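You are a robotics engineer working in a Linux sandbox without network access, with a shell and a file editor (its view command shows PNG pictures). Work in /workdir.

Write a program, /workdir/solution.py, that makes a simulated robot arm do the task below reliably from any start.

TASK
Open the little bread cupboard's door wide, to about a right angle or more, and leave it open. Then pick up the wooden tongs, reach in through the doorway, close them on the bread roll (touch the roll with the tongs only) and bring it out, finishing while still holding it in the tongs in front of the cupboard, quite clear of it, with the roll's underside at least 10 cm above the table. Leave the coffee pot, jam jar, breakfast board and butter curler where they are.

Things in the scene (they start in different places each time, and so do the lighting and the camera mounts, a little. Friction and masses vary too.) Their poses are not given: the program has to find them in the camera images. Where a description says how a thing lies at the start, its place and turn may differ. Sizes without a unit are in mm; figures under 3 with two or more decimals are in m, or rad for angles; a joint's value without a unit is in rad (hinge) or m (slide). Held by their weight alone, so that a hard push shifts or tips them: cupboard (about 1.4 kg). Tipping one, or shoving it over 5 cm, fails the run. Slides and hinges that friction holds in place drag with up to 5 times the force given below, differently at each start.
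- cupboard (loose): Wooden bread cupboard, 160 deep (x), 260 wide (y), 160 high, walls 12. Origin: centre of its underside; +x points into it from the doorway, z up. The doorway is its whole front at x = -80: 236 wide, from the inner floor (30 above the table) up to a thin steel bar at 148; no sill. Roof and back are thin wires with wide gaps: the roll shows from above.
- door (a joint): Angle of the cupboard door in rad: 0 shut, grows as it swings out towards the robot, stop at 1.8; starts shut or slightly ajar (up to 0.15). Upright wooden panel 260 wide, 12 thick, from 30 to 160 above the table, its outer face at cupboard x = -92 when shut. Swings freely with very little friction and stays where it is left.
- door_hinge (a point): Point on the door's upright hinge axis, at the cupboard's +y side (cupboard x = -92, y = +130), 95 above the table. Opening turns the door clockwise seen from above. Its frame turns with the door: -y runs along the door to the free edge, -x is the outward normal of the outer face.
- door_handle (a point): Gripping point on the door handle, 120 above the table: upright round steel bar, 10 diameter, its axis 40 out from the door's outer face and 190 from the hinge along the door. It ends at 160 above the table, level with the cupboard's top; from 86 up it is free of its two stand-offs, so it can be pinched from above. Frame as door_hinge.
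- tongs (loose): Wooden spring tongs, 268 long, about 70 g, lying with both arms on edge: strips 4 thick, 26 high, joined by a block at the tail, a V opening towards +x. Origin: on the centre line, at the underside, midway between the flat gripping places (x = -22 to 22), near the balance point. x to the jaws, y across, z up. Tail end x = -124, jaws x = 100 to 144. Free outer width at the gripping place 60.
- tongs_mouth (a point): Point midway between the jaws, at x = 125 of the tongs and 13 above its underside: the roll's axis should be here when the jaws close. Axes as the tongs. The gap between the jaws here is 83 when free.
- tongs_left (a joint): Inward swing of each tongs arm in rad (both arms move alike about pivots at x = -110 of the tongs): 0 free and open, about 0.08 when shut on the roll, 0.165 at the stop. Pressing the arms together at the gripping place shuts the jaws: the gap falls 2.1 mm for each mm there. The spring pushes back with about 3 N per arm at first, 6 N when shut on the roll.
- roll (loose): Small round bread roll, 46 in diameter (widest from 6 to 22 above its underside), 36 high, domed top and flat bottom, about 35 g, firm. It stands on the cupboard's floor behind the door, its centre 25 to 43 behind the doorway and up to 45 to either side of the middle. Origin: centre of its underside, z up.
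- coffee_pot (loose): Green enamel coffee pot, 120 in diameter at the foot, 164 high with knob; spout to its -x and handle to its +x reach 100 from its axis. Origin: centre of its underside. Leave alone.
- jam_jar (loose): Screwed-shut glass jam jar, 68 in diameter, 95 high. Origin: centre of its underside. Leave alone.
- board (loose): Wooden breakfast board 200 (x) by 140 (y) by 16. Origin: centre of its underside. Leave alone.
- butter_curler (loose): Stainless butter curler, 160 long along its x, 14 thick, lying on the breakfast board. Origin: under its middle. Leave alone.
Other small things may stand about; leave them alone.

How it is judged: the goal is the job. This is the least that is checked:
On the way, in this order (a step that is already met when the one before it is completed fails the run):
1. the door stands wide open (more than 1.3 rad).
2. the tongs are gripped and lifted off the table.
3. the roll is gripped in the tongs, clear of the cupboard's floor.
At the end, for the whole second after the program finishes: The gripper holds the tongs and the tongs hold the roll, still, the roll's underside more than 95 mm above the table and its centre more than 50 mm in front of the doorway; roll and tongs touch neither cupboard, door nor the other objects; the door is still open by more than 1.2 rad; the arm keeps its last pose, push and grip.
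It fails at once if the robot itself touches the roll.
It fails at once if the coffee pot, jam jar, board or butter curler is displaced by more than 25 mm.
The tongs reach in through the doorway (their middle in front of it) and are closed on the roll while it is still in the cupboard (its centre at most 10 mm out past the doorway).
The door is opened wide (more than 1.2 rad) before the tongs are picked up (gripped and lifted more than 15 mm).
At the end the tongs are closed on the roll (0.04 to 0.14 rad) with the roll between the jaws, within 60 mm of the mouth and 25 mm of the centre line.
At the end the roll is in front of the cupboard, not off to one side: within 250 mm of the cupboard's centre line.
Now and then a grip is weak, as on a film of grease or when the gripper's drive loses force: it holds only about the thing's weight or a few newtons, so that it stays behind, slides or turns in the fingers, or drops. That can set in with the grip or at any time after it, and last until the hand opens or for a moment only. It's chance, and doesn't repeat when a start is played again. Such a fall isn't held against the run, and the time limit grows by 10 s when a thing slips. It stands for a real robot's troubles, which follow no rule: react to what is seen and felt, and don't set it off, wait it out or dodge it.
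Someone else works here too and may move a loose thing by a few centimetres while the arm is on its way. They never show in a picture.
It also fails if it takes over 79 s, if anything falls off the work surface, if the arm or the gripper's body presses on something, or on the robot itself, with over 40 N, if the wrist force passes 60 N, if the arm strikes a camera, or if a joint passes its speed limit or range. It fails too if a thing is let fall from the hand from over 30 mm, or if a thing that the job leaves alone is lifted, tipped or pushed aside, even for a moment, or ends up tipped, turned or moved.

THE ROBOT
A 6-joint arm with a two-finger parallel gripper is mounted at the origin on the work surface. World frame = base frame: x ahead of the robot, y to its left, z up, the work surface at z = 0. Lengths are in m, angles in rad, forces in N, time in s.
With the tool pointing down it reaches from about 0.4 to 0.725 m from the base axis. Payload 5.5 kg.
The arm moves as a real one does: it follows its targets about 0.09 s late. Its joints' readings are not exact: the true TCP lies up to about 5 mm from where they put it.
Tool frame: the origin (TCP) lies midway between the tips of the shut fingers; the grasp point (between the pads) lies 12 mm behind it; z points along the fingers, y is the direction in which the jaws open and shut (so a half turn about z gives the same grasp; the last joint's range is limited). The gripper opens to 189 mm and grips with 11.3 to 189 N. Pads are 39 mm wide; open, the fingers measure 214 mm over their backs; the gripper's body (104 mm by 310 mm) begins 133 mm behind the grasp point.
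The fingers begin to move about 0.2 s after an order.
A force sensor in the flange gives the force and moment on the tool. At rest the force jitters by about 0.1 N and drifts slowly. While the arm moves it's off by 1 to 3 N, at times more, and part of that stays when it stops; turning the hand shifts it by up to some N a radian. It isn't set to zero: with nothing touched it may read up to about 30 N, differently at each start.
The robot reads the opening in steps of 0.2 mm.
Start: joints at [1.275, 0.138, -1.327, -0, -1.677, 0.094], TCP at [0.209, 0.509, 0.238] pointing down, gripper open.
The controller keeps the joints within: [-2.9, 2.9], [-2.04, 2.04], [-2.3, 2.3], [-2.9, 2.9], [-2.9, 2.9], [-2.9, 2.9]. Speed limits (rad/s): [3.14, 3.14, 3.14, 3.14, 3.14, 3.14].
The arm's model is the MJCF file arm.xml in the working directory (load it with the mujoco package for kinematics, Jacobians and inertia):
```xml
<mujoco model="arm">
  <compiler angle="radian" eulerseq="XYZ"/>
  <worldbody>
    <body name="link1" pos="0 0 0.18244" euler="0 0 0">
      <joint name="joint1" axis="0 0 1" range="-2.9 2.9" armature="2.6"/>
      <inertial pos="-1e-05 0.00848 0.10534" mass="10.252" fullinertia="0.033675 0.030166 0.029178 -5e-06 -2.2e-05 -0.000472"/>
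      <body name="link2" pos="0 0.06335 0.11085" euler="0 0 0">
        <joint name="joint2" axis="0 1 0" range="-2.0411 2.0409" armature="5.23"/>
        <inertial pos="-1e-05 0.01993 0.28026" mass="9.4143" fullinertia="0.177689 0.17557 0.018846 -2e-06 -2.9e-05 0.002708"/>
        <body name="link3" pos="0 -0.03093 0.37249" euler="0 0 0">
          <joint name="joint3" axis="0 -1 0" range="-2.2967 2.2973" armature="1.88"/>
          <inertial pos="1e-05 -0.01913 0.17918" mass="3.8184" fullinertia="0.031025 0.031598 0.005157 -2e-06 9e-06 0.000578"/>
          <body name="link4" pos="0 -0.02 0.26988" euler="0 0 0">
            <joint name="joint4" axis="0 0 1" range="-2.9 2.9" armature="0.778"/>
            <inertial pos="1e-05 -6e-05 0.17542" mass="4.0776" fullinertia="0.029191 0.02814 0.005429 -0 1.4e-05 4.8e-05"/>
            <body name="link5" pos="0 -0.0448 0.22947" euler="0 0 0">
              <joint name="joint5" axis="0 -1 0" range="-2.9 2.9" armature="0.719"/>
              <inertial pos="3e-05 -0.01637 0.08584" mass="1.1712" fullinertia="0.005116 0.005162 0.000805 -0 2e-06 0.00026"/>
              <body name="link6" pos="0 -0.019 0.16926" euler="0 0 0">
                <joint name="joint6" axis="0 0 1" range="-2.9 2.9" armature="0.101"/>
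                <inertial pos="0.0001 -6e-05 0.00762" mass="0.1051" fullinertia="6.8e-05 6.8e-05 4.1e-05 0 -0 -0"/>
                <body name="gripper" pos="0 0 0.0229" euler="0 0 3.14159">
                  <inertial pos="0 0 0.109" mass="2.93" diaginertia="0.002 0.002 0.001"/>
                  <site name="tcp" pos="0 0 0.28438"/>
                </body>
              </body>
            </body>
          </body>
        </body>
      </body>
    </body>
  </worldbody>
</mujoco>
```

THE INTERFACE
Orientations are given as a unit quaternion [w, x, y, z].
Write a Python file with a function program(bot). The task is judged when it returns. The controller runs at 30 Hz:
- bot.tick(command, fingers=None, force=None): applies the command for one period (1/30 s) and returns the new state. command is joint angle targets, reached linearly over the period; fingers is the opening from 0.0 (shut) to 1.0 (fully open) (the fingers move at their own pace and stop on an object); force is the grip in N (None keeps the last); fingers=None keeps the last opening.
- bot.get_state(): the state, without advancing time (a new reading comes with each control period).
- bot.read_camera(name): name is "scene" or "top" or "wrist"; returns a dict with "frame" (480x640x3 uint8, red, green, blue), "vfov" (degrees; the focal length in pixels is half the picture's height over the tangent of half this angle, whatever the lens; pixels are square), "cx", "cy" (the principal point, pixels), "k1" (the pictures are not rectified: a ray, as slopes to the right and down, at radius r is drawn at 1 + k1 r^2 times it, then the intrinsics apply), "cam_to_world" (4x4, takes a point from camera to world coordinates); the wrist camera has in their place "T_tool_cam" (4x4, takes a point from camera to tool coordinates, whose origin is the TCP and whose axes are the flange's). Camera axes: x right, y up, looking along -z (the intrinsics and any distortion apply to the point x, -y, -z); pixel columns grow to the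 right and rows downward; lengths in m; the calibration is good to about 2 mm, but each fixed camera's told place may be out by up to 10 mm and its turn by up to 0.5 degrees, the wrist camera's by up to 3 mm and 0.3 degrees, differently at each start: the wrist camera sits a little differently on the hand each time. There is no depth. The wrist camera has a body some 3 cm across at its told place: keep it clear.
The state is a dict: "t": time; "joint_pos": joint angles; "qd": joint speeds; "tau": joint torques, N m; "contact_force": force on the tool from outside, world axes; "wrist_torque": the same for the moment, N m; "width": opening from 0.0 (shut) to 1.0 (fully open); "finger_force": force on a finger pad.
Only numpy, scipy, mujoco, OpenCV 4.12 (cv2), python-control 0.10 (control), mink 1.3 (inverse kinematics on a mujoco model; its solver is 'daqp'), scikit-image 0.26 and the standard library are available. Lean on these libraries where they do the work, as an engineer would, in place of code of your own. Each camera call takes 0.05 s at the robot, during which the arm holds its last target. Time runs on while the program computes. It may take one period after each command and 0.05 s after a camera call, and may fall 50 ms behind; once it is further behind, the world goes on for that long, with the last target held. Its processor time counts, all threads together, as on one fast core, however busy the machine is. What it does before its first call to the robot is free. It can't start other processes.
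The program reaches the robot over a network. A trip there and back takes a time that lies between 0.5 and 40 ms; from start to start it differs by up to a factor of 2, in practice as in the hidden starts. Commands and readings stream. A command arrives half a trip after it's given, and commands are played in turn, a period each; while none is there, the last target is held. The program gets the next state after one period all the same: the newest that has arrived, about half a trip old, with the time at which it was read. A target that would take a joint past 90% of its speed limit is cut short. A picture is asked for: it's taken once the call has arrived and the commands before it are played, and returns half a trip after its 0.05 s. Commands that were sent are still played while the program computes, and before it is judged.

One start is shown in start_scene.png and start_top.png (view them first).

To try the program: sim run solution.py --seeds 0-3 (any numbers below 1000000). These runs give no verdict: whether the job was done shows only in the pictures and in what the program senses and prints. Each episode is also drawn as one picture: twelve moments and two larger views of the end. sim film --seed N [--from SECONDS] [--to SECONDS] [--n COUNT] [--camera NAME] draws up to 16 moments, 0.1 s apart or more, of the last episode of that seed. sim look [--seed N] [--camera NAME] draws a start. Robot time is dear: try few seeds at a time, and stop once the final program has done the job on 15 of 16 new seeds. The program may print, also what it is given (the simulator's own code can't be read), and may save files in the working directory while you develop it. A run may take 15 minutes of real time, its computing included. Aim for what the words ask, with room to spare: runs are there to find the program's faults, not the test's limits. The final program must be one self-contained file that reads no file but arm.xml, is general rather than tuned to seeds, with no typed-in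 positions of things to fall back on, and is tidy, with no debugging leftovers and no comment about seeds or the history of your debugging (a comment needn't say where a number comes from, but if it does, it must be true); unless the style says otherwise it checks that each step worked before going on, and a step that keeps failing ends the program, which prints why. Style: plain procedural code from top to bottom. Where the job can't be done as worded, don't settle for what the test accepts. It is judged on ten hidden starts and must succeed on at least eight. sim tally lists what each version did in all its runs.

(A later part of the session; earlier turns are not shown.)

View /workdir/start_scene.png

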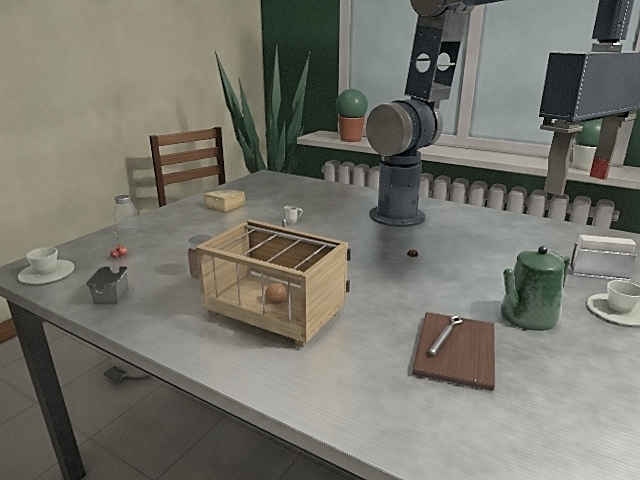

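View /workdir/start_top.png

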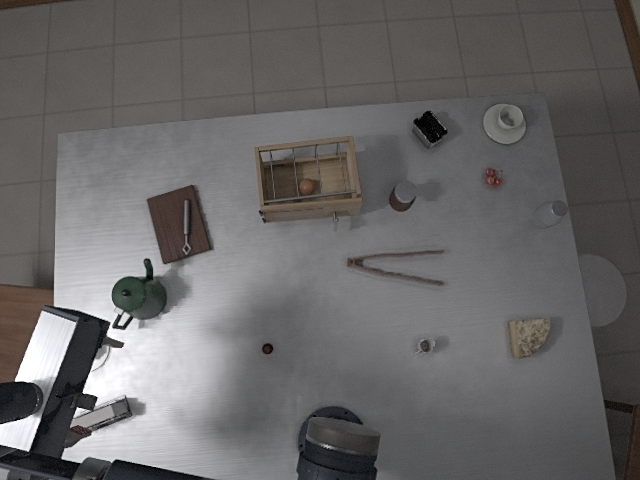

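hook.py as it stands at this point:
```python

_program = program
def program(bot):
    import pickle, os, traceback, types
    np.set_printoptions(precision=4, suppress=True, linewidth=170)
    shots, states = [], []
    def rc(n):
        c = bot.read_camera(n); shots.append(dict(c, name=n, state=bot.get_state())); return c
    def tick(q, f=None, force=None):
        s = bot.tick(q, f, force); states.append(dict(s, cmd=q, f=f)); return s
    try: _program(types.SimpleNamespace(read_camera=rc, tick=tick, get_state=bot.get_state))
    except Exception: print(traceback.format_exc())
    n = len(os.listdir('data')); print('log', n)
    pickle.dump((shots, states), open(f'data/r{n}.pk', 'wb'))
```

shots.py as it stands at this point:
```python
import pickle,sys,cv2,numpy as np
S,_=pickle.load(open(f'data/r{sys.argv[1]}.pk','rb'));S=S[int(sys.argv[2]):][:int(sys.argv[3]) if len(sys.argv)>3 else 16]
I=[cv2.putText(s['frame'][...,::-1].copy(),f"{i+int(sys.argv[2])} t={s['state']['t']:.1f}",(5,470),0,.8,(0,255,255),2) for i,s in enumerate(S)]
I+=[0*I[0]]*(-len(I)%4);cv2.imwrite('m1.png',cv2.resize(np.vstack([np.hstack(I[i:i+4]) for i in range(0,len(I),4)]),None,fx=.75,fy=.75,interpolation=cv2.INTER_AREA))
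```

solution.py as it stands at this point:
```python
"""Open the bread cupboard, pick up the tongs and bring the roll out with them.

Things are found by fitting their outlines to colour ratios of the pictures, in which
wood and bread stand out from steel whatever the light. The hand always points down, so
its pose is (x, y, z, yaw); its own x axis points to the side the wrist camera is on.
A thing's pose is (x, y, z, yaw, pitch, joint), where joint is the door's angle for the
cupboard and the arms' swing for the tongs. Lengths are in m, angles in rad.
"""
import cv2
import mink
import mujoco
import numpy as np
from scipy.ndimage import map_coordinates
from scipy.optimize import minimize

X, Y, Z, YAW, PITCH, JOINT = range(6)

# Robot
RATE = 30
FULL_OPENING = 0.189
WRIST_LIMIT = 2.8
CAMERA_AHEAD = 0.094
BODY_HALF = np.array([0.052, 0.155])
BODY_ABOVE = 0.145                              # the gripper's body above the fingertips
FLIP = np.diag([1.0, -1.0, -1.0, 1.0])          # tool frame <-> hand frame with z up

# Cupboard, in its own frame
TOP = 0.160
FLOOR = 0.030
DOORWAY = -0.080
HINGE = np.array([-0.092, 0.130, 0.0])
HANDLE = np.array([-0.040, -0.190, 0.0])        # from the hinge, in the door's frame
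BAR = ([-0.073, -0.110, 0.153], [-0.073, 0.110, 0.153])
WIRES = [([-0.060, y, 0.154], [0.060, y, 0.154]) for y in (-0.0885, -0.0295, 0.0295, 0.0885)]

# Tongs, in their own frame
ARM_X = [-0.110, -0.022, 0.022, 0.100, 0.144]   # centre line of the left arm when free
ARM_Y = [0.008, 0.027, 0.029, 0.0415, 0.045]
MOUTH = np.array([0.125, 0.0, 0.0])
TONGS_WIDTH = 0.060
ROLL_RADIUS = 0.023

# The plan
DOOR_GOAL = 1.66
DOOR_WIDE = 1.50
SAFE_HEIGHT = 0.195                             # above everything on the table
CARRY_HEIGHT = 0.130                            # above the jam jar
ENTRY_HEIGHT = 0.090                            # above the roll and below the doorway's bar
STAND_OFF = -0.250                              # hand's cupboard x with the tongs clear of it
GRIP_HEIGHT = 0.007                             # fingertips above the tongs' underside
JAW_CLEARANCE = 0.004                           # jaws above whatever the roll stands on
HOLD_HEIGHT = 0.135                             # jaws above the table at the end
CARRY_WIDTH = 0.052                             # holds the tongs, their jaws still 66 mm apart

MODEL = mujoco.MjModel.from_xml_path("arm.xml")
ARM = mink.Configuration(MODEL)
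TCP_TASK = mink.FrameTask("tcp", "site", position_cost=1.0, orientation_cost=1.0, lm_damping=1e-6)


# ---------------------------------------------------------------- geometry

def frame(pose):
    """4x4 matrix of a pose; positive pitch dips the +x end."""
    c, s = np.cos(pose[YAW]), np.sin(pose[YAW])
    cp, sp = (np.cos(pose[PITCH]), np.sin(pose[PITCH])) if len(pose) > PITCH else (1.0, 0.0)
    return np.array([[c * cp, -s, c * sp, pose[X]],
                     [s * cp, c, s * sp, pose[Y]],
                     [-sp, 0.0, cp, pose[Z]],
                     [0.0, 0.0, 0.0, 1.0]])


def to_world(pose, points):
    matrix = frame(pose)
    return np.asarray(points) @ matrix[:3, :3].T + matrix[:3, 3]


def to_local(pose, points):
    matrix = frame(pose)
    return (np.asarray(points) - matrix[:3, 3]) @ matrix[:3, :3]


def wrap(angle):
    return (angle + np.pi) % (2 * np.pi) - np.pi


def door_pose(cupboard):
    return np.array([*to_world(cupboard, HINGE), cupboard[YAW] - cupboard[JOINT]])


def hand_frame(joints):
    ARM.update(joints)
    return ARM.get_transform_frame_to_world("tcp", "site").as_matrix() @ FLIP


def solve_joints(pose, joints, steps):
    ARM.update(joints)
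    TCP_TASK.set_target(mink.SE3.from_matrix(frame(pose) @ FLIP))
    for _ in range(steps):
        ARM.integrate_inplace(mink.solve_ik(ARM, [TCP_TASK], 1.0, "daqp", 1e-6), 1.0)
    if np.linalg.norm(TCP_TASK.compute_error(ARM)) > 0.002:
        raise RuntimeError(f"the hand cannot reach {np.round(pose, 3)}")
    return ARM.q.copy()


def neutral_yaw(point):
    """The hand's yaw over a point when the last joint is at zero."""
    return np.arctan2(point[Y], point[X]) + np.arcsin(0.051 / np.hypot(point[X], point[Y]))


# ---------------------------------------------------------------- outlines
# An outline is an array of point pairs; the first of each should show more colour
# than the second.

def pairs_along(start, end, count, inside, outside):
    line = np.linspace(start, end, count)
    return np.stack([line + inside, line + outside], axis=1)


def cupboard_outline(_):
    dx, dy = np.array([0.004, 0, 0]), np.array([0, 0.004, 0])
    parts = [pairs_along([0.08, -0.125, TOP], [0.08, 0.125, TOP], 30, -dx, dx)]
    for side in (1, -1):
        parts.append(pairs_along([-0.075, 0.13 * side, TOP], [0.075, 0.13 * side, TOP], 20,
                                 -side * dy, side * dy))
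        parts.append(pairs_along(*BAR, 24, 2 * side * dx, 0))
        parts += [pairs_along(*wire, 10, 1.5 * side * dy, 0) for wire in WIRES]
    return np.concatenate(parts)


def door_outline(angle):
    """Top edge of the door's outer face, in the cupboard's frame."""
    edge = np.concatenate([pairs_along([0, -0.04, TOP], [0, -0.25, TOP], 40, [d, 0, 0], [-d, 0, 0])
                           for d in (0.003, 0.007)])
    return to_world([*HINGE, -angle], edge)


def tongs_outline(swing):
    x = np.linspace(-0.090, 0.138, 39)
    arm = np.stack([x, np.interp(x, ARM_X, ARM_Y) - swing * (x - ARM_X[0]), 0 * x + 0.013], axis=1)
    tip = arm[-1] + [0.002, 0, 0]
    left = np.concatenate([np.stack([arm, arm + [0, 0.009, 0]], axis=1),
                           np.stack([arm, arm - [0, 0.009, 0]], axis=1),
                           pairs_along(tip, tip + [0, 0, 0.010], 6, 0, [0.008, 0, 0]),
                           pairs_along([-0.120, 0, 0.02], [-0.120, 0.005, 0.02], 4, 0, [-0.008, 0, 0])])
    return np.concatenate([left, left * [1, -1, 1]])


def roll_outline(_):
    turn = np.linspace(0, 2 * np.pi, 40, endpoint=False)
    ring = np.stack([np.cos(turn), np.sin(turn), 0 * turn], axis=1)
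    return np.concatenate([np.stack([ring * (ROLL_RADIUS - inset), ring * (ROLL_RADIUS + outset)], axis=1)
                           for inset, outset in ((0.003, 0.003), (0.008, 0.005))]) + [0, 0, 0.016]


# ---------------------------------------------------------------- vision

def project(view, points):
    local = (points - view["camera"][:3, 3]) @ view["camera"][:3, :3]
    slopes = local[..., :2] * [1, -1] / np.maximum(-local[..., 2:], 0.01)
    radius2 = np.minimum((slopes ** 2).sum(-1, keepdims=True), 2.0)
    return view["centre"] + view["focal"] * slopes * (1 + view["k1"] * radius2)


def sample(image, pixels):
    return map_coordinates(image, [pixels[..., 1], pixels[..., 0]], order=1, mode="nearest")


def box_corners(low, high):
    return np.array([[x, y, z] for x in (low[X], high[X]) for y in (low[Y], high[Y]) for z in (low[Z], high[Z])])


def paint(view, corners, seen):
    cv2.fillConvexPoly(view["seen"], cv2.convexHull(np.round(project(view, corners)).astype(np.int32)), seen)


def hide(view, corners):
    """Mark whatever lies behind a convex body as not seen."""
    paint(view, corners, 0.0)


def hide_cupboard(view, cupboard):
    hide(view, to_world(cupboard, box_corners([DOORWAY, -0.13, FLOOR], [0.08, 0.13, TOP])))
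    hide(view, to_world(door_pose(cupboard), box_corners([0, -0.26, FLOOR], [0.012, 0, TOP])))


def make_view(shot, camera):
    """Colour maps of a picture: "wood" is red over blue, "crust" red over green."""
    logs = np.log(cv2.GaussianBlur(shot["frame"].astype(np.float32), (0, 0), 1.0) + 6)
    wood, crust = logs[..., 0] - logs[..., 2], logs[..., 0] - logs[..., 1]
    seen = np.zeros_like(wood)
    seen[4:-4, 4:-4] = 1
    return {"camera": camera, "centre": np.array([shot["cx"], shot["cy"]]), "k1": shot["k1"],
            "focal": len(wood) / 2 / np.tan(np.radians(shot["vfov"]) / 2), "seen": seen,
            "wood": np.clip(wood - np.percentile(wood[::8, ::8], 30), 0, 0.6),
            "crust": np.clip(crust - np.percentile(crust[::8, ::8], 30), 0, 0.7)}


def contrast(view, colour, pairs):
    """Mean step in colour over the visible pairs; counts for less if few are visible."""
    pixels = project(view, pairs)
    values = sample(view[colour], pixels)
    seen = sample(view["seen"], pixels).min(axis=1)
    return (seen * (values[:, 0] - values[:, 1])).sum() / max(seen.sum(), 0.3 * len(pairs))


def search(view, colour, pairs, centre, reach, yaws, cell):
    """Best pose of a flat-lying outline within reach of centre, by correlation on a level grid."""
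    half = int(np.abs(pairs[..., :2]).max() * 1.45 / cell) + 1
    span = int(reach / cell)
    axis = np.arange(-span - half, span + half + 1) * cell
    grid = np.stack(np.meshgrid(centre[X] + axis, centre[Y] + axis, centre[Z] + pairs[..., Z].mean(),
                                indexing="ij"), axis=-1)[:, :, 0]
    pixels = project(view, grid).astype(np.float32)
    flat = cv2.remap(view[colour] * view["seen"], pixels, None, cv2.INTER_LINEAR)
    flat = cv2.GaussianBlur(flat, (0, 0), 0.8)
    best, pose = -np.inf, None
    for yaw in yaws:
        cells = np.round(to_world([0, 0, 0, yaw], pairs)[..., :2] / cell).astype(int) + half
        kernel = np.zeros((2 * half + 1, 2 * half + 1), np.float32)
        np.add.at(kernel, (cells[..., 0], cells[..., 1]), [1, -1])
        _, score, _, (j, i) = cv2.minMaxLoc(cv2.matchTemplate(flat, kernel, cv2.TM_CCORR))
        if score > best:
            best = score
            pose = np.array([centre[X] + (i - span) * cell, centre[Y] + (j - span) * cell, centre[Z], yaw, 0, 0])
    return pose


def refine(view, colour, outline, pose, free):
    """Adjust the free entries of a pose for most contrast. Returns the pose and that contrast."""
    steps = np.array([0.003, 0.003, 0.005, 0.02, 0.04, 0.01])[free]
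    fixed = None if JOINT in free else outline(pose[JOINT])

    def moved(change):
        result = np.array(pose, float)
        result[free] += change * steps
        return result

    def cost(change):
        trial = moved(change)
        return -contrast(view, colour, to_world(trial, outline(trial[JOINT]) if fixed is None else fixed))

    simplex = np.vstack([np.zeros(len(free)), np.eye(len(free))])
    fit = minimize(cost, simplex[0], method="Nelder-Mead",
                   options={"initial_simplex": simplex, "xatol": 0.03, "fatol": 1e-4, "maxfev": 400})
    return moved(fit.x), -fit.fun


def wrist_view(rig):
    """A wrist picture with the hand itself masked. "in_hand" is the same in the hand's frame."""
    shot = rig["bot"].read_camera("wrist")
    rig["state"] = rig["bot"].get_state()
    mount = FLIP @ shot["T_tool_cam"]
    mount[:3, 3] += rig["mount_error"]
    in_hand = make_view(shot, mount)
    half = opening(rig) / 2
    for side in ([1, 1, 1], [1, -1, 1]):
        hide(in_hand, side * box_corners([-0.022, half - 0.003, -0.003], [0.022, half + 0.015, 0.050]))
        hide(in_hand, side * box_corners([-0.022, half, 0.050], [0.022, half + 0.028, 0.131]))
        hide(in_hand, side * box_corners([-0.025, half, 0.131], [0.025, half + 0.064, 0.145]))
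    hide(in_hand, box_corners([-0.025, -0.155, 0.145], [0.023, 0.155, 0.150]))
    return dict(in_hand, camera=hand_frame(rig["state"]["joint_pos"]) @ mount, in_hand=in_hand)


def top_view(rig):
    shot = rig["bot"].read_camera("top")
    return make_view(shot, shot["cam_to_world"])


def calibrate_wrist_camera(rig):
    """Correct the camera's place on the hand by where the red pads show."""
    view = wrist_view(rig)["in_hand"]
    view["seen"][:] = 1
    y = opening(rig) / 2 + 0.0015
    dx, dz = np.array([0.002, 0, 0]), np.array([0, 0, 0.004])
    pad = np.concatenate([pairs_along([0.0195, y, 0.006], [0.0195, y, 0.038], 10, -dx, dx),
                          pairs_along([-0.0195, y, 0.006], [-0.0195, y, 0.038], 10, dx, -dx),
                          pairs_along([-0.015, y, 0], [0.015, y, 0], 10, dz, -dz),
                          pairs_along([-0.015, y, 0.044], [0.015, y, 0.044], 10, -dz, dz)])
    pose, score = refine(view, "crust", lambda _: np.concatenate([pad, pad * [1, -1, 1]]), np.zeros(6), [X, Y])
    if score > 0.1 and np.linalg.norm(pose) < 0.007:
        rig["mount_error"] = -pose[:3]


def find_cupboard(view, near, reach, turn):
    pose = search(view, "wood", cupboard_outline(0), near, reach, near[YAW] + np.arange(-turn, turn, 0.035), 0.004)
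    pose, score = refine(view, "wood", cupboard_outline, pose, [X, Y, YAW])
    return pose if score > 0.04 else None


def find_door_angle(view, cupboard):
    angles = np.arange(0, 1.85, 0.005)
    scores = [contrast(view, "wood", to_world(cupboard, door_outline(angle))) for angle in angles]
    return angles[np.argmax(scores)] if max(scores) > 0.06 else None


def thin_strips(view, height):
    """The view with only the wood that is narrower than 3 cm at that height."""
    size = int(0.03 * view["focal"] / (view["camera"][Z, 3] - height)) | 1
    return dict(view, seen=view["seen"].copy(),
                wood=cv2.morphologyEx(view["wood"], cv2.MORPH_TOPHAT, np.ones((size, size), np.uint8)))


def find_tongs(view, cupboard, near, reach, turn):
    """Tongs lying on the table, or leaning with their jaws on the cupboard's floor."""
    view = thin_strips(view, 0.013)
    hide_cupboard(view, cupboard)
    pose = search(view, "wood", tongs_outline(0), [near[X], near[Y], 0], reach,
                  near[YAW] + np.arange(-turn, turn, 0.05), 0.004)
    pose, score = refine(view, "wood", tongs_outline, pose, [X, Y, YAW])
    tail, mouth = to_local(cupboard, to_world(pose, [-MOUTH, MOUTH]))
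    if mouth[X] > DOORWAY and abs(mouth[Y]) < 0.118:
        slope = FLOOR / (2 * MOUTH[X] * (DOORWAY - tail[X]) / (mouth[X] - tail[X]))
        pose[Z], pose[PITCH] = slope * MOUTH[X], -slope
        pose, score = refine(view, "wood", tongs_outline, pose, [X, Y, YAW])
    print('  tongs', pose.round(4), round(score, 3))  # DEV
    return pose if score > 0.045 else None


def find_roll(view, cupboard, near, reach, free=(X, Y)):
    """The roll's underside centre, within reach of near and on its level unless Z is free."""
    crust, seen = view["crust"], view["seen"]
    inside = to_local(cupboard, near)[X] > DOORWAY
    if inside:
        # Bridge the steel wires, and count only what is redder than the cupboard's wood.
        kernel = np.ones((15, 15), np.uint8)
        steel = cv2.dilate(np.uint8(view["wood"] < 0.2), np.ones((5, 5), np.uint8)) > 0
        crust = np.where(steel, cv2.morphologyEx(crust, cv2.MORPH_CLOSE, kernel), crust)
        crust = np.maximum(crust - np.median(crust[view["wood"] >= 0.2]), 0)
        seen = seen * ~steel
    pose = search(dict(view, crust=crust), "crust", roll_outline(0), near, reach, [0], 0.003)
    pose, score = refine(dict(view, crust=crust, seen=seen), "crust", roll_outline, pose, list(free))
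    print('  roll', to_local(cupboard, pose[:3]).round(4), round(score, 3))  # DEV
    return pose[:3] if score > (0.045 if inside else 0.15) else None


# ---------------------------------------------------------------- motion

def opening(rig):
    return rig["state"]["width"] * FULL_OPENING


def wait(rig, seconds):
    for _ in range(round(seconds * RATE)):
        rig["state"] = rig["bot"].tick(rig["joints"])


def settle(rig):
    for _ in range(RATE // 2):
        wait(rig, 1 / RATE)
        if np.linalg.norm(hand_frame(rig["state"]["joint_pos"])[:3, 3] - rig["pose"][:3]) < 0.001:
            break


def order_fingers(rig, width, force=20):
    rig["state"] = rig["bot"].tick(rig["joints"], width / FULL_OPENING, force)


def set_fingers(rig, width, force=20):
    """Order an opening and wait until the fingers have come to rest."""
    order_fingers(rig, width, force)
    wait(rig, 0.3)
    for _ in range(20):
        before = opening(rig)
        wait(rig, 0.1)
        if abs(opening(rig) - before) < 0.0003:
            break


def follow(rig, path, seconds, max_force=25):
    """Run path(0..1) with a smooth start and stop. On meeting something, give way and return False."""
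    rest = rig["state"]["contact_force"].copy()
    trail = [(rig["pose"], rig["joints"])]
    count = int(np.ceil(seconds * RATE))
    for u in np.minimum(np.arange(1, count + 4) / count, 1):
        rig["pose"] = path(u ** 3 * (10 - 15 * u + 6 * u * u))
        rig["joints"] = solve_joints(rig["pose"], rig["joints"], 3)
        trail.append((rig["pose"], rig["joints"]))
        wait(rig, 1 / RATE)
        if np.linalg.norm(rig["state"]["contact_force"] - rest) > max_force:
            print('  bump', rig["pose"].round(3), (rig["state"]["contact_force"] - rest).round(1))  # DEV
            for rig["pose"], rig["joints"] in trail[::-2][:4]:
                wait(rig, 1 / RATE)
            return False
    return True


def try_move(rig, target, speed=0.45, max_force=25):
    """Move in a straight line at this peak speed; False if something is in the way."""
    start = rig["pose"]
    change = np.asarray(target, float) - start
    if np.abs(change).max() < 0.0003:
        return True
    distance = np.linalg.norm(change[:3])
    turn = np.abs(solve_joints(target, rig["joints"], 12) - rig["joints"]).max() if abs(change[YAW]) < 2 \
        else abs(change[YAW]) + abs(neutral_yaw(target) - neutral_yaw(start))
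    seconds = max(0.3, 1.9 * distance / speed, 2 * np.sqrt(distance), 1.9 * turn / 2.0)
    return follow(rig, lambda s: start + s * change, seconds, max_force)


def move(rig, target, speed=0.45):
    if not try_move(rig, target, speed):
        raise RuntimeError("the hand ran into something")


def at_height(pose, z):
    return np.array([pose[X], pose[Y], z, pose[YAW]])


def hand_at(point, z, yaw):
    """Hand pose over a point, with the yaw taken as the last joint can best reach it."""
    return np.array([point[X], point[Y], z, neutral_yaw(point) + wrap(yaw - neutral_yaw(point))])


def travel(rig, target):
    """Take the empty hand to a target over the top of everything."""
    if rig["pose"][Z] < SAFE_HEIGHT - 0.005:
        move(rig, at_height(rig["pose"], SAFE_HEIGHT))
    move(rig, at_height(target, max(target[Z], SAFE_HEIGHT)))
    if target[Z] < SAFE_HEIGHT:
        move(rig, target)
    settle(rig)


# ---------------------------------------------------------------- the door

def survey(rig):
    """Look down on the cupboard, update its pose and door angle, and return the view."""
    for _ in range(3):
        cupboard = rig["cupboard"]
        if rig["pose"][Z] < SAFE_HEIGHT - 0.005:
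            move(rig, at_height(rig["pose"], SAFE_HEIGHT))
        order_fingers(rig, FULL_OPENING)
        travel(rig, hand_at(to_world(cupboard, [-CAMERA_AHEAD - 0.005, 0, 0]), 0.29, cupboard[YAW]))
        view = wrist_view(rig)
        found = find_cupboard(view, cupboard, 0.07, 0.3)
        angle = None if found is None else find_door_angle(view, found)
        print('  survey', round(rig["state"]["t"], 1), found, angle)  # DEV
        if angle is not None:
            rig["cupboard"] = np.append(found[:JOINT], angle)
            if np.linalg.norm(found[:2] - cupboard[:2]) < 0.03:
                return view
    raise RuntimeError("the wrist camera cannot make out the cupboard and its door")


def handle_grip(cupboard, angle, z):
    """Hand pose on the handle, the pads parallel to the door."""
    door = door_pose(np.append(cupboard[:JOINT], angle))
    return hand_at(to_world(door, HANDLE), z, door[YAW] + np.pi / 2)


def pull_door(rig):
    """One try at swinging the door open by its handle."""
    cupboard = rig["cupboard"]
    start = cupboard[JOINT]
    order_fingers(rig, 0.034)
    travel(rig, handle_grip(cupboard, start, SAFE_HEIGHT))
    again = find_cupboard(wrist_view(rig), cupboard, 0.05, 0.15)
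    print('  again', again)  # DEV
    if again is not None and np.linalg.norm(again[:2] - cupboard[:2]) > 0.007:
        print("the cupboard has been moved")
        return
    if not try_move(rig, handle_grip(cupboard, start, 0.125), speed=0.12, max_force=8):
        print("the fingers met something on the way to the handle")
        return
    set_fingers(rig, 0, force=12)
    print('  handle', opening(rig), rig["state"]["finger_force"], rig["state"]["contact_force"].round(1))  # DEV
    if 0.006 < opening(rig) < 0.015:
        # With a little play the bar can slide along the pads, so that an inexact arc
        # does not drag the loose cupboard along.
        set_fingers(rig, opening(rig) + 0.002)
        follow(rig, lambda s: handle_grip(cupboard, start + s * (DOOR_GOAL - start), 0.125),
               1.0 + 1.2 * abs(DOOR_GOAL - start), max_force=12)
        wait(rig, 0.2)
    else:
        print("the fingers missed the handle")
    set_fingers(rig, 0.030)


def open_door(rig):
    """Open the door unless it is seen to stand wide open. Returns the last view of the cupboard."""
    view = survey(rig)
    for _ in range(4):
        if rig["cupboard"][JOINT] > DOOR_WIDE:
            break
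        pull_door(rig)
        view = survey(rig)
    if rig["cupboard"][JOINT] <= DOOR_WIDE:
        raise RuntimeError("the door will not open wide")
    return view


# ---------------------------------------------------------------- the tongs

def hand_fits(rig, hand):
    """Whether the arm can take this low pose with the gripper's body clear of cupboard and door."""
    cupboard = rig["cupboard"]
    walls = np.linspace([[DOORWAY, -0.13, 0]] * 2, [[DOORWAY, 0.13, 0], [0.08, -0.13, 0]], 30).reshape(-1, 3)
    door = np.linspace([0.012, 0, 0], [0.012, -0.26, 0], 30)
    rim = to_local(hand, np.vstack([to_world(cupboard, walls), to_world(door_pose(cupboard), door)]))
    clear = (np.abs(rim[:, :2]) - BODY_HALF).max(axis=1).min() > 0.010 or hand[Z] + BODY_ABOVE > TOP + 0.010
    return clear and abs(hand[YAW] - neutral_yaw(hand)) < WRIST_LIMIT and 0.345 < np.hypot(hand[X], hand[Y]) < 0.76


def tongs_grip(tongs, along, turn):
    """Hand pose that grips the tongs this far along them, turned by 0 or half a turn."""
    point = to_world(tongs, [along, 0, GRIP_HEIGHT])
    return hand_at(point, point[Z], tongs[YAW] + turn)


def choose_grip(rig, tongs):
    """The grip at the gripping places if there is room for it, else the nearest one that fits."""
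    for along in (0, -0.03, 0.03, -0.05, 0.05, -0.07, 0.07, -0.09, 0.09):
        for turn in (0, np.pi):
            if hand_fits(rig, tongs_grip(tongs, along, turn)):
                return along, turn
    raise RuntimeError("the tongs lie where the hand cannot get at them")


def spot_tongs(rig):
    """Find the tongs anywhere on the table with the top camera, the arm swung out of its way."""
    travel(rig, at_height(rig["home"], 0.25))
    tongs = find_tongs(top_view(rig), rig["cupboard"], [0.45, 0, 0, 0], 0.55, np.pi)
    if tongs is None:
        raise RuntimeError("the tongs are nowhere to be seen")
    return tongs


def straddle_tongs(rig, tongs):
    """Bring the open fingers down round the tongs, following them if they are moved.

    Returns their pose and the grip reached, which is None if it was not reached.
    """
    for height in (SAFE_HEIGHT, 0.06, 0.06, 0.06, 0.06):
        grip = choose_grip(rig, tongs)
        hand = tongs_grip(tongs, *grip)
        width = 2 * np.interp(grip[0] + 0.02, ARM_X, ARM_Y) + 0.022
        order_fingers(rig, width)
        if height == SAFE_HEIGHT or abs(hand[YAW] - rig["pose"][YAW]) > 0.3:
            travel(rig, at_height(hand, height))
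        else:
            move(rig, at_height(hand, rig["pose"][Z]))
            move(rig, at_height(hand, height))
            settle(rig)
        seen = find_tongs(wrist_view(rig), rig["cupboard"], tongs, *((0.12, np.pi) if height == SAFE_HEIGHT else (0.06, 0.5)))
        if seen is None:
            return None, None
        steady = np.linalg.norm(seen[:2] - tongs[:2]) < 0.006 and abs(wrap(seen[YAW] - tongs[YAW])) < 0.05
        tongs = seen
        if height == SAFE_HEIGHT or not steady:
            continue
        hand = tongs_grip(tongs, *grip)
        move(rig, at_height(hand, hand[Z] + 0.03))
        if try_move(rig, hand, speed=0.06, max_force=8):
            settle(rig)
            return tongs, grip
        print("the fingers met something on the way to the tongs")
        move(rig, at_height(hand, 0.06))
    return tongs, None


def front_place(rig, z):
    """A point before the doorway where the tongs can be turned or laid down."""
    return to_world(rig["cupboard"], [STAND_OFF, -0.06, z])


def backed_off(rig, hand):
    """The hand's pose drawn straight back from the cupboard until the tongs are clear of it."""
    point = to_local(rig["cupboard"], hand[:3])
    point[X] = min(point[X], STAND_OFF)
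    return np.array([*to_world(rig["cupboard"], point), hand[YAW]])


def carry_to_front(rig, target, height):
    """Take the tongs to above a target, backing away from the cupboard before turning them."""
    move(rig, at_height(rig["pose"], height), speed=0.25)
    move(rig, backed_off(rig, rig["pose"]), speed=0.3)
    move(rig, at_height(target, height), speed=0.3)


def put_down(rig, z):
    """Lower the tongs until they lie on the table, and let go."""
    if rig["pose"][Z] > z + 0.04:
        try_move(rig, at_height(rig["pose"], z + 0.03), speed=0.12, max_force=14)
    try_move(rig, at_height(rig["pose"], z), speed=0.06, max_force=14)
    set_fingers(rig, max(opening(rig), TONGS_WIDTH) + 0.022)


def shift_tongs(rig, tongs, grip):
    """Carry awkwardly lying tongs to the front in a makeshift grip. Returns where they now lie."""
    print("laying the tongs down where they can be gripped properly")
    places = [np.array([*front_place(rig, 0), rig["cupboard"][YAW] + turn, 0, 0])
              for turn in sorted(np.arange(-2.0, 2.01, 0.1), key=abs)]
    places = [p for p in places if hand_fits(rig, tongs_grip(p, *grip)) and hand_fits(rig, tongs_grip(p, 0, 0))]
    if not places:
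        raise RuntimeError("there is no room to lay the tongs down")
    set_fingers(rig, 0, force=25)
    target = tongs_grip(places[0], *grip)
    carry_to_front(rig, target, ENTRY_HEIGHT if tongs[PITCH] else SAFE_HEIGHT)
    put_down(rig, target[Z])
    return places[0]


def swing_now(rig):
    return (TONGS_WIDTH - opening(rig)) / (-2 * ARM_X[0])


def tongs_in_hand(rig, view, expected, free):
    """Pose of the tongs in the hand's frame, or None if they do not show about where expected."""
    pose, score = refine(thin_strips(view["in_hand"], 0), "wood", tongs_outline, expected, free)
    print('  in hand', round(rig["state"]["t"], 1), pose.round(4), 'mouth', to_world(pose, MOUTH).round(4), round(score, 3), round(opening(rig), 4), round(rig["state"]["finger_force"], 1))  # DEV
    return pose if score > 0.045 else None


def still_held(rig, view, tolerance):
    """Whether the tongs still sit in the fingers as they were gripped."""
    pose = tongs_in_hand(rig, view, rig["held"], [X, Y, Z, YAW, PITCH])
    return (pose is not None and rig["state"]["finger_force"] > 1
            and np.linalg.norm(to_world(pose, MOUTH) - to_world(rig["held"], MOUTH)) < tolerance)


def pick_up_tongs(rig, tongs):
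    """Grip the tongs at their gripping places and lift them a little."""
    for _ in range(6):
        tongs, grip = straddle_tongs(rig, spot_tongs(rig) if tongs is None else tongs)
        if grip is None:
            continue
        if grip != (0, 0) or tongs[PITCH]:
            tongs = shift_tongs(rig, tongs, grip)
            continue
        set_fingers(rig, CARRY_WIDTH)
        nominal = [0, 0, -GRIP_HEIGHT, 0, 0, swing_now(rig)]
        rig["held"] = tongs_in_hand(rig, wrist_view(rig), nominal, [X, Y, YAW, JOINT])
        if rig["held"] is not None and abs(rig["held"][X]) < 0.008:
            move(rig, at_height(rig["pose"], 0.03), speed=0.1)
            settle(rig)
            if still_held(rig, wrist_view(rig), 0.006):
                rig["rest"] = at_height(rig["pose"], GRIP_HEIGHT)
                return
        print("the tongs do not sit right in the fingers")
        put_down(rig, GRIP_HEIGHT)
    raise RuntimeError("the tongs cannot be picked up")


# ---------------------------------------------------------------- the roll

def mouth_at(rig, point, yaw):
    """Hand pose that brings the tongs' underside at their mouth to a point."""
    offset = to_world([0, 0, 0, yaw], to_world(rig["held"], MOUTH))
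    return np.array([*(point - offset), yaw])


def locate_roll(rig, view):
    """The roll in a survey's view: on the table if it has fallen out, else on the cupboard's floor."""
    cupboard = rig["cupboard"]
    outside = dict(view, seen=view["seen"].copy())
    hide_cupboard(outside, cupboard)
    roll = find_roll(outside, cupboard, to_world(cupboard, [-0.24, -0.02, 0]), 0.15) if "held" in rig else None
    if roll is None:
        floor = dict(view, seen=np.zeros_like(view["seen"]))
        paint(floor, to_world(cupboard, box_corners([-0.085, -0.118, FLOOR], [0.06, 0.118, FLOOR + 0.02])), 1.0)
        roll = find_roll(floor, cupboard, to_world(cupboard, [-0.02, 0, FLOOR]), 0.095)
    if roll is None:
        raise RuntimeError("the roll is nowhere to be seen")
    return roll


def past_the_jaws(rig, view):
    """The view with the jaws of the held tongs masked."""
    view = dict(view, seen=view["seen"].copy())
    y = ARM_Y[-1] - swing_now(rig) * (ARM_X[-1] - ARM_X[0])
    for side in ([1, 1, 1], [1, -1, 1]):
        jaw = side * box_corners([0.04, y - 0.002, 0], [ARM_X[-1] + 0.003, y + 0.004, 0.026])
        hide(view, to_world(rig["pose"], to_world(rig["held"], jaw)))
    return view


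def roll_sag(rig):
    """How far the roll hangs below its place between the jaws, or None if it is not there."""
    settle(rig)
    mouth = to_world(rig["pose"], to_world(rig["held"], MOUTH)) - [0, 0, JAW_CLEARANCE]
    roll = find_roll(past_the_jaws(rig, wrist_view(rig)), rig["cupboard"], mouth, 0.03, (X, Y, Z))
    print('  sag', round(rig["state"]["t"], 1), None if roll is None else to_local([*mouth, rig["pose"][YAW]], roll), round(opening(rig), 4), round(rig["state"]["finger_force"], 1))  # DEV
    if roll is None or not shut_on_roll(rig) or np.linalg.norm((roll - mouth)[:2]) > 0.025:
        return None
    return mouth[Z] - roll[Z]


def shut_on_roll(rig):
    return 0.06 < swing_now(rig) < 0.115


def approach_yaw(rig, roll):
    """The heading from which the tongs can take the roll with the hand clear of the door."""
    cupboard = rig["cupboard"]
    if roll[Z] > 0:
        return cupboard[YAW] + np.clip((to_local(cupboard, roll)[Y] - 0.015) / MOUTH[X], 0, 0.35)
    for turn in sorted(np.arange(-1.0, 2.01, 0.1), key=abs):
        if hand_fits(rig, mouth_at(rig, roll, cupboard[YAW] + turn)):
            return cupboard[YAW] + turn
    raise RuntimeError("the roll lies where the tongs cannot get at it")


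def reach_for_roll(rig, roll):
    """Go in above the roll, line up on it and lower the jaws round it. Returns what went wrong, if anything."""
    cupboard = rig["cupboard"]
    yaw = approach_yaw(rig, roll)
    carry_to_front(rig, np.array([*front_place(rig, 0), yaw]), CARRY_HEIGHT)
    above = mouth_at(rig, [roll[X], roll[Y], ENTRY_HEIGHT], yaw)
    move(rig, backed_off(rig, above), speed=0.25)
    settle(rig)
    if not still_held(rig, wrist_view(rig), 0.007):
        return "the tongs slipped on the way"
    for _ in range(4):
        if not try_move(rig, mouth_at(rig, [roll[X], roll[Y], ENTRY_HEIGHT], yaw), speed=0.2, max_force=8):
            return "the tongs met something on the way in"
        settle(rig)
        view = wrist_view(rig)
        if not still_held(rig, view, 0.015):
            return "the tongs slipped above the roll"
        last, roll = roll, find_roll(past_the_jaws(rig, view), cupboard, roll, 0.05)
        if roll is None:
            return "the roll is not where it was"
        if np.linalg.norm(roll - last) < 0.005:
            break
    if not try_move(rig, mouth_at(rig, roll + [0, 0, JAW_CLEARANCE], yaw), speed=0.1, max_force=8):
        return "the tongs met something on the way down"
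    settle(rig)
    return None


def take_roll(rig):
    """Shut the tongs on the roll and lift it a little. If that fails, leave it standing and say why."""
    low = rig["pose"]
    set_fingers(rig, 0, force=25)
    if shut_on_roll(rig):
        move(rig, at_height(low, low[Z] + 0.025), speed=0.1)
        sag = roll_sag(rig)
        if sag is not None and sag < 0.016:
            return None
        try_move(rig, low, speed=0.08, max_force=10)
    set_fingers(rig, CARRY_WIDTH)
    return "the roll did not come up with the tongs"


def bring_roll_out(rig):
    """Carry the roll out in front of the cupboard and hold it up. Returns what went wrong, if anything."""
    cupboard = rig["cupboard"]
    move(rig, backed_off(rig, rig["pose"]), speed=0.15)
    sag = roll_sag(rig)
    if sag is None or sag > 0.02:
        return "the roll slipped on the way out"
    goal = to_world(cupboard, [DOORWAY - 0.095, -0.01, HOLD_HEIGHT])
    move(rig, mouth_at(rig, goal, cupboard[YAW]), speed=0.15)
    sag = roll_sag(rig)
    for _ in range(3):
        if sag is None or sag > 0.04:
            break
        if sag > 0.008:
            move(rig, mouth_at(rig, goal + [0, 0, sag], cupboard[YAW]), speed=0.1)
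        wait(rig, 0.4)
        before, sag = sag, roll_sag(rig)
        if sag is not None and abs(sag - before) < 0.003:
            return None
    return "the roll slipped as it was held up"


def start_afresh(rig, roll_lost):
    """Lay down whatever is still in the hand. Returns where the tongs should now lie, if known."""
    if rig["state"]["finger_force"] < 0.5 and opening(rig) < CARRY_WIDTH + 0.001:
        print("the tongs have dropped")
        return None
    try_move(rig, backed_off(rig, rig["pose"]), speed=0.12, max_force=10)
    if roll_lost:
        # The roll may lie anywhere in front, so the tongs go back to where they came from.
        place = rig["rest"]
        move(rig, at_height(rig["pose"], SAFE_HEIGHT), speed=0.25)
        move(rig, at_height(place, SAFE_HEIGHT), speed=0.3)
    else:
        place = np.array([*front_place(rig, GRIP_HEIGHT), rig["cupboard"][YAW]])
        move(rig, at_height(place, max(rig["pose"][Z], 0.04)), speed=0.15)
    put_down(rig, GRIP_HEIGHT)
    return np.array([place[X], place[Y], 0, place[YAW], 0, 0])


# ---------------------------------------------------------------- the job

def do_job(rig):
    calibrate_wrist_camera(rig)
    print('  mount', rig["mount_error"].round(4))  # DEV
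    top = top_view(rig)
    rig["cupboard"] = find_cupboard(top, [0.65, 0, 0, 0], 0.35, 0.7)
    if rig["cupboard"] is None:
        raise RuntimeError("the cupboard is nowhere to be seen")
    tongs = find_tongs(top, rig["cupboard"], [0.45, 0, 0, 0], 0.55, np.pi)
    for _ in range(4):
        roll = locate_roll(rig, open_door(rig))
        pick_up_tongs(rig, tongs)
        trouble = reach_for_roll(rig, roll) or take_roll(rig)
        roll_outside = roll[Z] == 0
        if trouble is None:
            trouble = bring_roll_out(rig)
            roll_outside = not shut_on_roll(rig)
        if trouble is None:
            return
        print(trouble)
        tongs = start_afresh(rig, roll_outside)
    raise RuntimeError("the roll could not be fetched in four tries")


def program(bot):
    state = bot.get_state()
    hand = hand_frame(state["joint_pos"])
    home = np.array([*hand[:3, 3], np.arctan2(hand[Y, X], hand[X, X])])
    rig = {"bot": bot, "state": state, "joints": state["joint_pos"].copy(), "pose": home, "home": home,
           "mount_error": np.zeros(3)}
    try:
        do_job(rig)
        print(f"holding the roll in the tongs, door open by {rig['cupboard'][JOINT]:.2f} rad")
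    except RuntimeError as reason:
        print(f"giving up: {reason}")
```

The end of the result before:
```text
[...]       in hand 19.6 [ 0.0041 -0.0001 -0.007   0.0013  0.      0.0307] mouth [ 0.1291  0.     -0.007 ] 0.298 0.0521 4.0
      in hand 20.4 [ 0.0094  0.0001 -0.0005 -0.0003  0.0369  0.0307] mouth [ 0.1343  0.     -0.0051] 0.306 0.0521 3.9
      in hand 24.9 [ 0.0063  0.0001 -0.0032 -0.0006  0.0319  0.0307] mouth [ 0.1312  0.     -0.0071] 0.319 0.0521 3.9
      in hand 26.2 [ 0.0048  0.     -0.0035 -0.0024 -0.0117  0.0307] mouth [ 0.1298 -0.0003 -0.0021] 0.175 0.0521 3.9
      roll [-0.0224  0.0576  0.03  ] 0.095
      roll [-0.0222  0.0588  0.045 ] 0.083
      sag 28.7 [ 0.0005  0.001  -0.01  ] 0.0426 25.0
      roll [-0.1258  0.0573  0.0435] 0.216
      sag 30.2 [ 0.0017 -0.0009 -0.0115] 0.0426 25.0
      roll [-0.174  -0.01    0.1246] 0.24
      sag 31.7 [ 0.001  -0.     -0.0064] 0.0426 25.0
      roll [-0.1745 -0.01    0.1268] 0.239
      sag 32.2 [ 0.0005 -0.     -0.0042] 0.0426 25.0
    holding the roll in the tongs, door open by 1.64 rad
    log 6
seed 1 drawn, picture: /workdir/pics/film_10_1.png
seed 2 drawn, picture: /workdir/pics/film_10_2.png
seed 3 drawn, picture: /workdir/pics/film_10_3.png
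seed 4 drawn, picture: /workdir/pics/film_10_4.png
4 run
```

```bash
cd /workdir; ls data; cat > crop.py <<'E'
import pickle,sys,cv2,numpy as np
rows=[]
for n,i0 in ((8,7),(7,7),(6,7)):
    S,_=pickle.load(open(f'data/r{n}.pk','rb'));S=S[i0:i0+8]
    I=[cv2.putText(s['frame'][:380,200:440,::-1].copy(),f"t={s['state']['t']:.1f}",(5,370),0,.8,(0,255,255),2) for s in S];I+=[0*I[0]]*(8-len(I))
    rows.append(np.hstack(I))
cv2.imwrite('m1.png',np.vstack(rows))
E
[ -f data/r8.pk ] || sed -i 's/(8,7),/(5,7),/' crop.py; python crop.py; sim film --seed 1 --from 27 --to 31 --n 8 --camera wrist
```

View /workdir/m1.png

```text
a0.pk
a1.pk
a2.pk
a3.pk
r4.pk
r5.pk
r6.pk
r7.pk
picture: /workdir/pics/part_0_1.png
```

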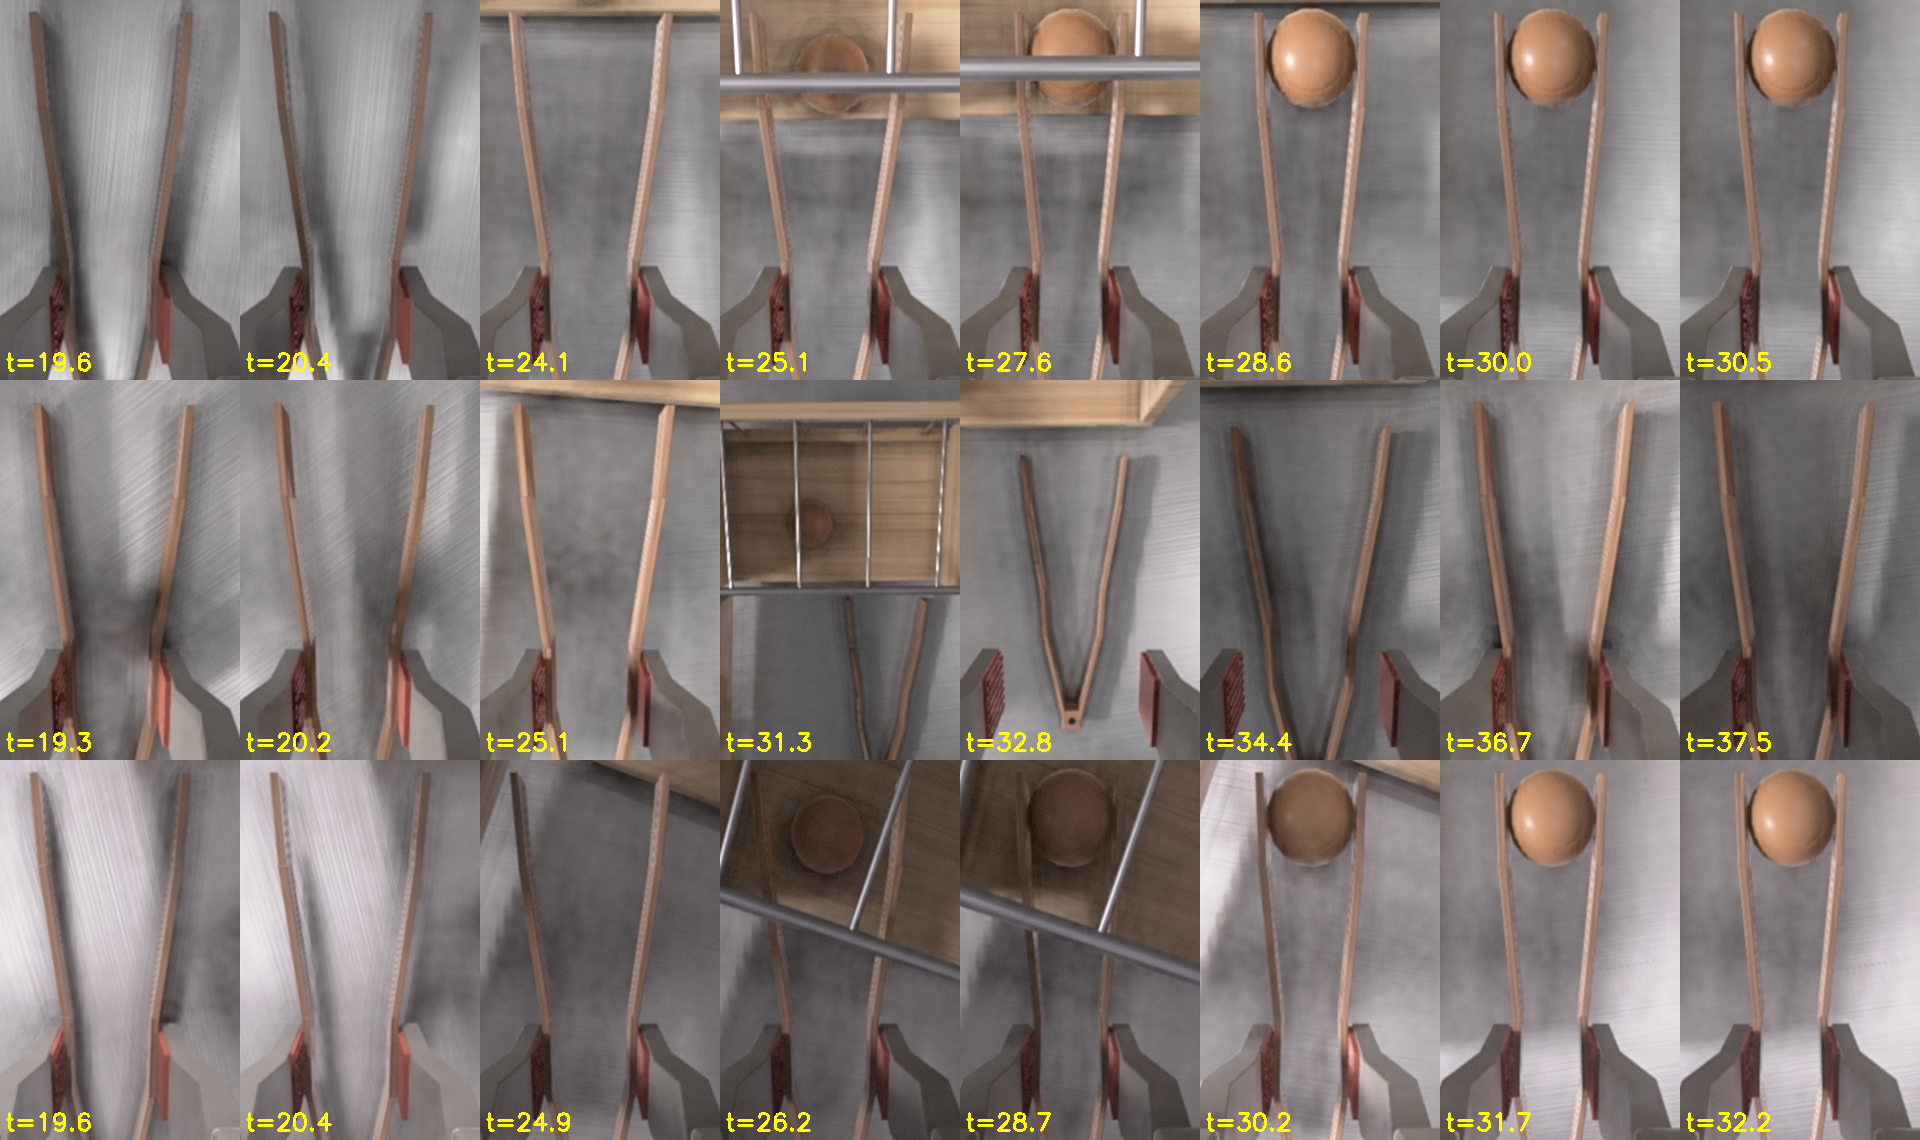

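```bash
cd /workdir; cat > t4.py <<'E'
import pickle,types,sys
exec(open('solution.py').read()); P=print; print=lambda *a:L.append(a);L=[]
np.set_printoptions(precision=4,suppress=True,linewidth=150)
for n in sys.argv[1:]:
    S,_=pickle.load(open(f'data/r{n}.pk','rb'));cur=[S[0]]
    rig={'bot':types.SimpleNamespace(read_camera=lambda n:cur[0],get_state=lambda:cur[0]['state']),'mount_error':np.zeros(3)}
    calibrate_wrist_camera(rig);P('log',n)
    held=None
    for s in S[2:]:
        if s['name']!='wrist':continue
        cur[0]=s;v=wrist_view(rig);w=opening(rig);H=hand_frame(s['state']['joint_pos']);rig['pose']=np.array([*H[:3,3],np.arctan2(H[1,0],H[0,0])])
        if w>.18: cup=find_cupboard(v,[*to_world(rig['pose'],[.1,0,0])[:2],0,rig['pose'][3]],.07,.3)
        t=thin_strips(v['in_hand'],0)
        if abs(w-.052)<.001:
            if H[2,3]<.012: held,sc=refine(t,'wood',tongs_outline,[0,0,-.007,0,0,swing_now(rig)],[X,Y,YAW,JOINT]);rig['held']=held
            p,sc=refine(t,'wood',tongs_outline,held,[PITCH]);P(' tongs',round(s['state']['t'],1),round(p[PITCH]*125,1),round(sc,3))
        if abs(w-.0425)<.002:
            m=to_world(rig['pose'],to_world(held,MOUTH))-[0,0,.004]
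            r=find_roll(past_the_jaws(rig,v),cup,m,.03);P(' roll',round(s['state']['t'],1),to_local([*m,rig['pose'][3]],r)*1000,L[-1][2])
E
python t4.py 4 5 6 7
```

```text
log 4
 tongs 19.1 0.5 0.405
 tongs 20.0 0.5 0.416
 tongs 23.8 0.8 0.386
 tongs 24.9 -3.8 0.258
 tongs 26.6 -2.1 0.256
 roll 27.1 [-0.8154  0.129   0.    ] 0.088
 roll 27.9 [-0.8943 -0.3256  0.    ] 0.084
 roll 29.4 [-0.4139 -1.0619  0.    ] 0.25
 roll 30.8 [-0.272  -1.0537  0.    ] 0.259
log 5
 tongs 19.6 0.8 0.32
 tongs 20.4 0.8 0.318
 tongs 24.1 1.2 0.307
 tongs 25.1 1.4 0.227
 roll 27.6 [-0.961   0.0187  0.    ] 0.119
 roll 28.6 [0.4324 0.2045 0.    ] 0.264
 roll 30.0 [0.6707 0.2957 0.    ] 0.277
 roll 30.5 [0.6692 0.3037 0.    ] 0.277
log 6
 tongs 19.6 0.8 0.298
 tongs 20.4 0.2 0.299
 tongs 24.9 0.2 0.308
 tongs 26.2 -1.8 0.166
 roll 28.7 [-0.6603 -0.0497  0.    ] 0.079
 roll 30.2 [ 0.2501 -1.235   0.    ] 0.208
 roll 31.7 [-0.2787  0.3823  0.    ] 0.236
 roll 32.2 [-0.2941 -0.1864  0.    ] 0.236
log 7
 tongs 19.3 -0.2 0.407
 tongs 20.2 -0.4 0.42
 tongs 25.1 2.9 0.406
 tongs 36.7 0.2 0.408
 tongs 37.5 1.1 0.409
 tongs 39.6 4.1 0.405
 tongs 40.9 8.0 0.217
 roll 43.4 [-0.5205  0.2507  0.    ] 0.082
 roll 44.9 [-0.4249 -0.2842  0.    ] 0.265
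 roll 46.4 [-0.2259  0.8101  0.    ] 0.279
 roll 46.9 [-0.4022  0.8117  0.    ] 0.279
```

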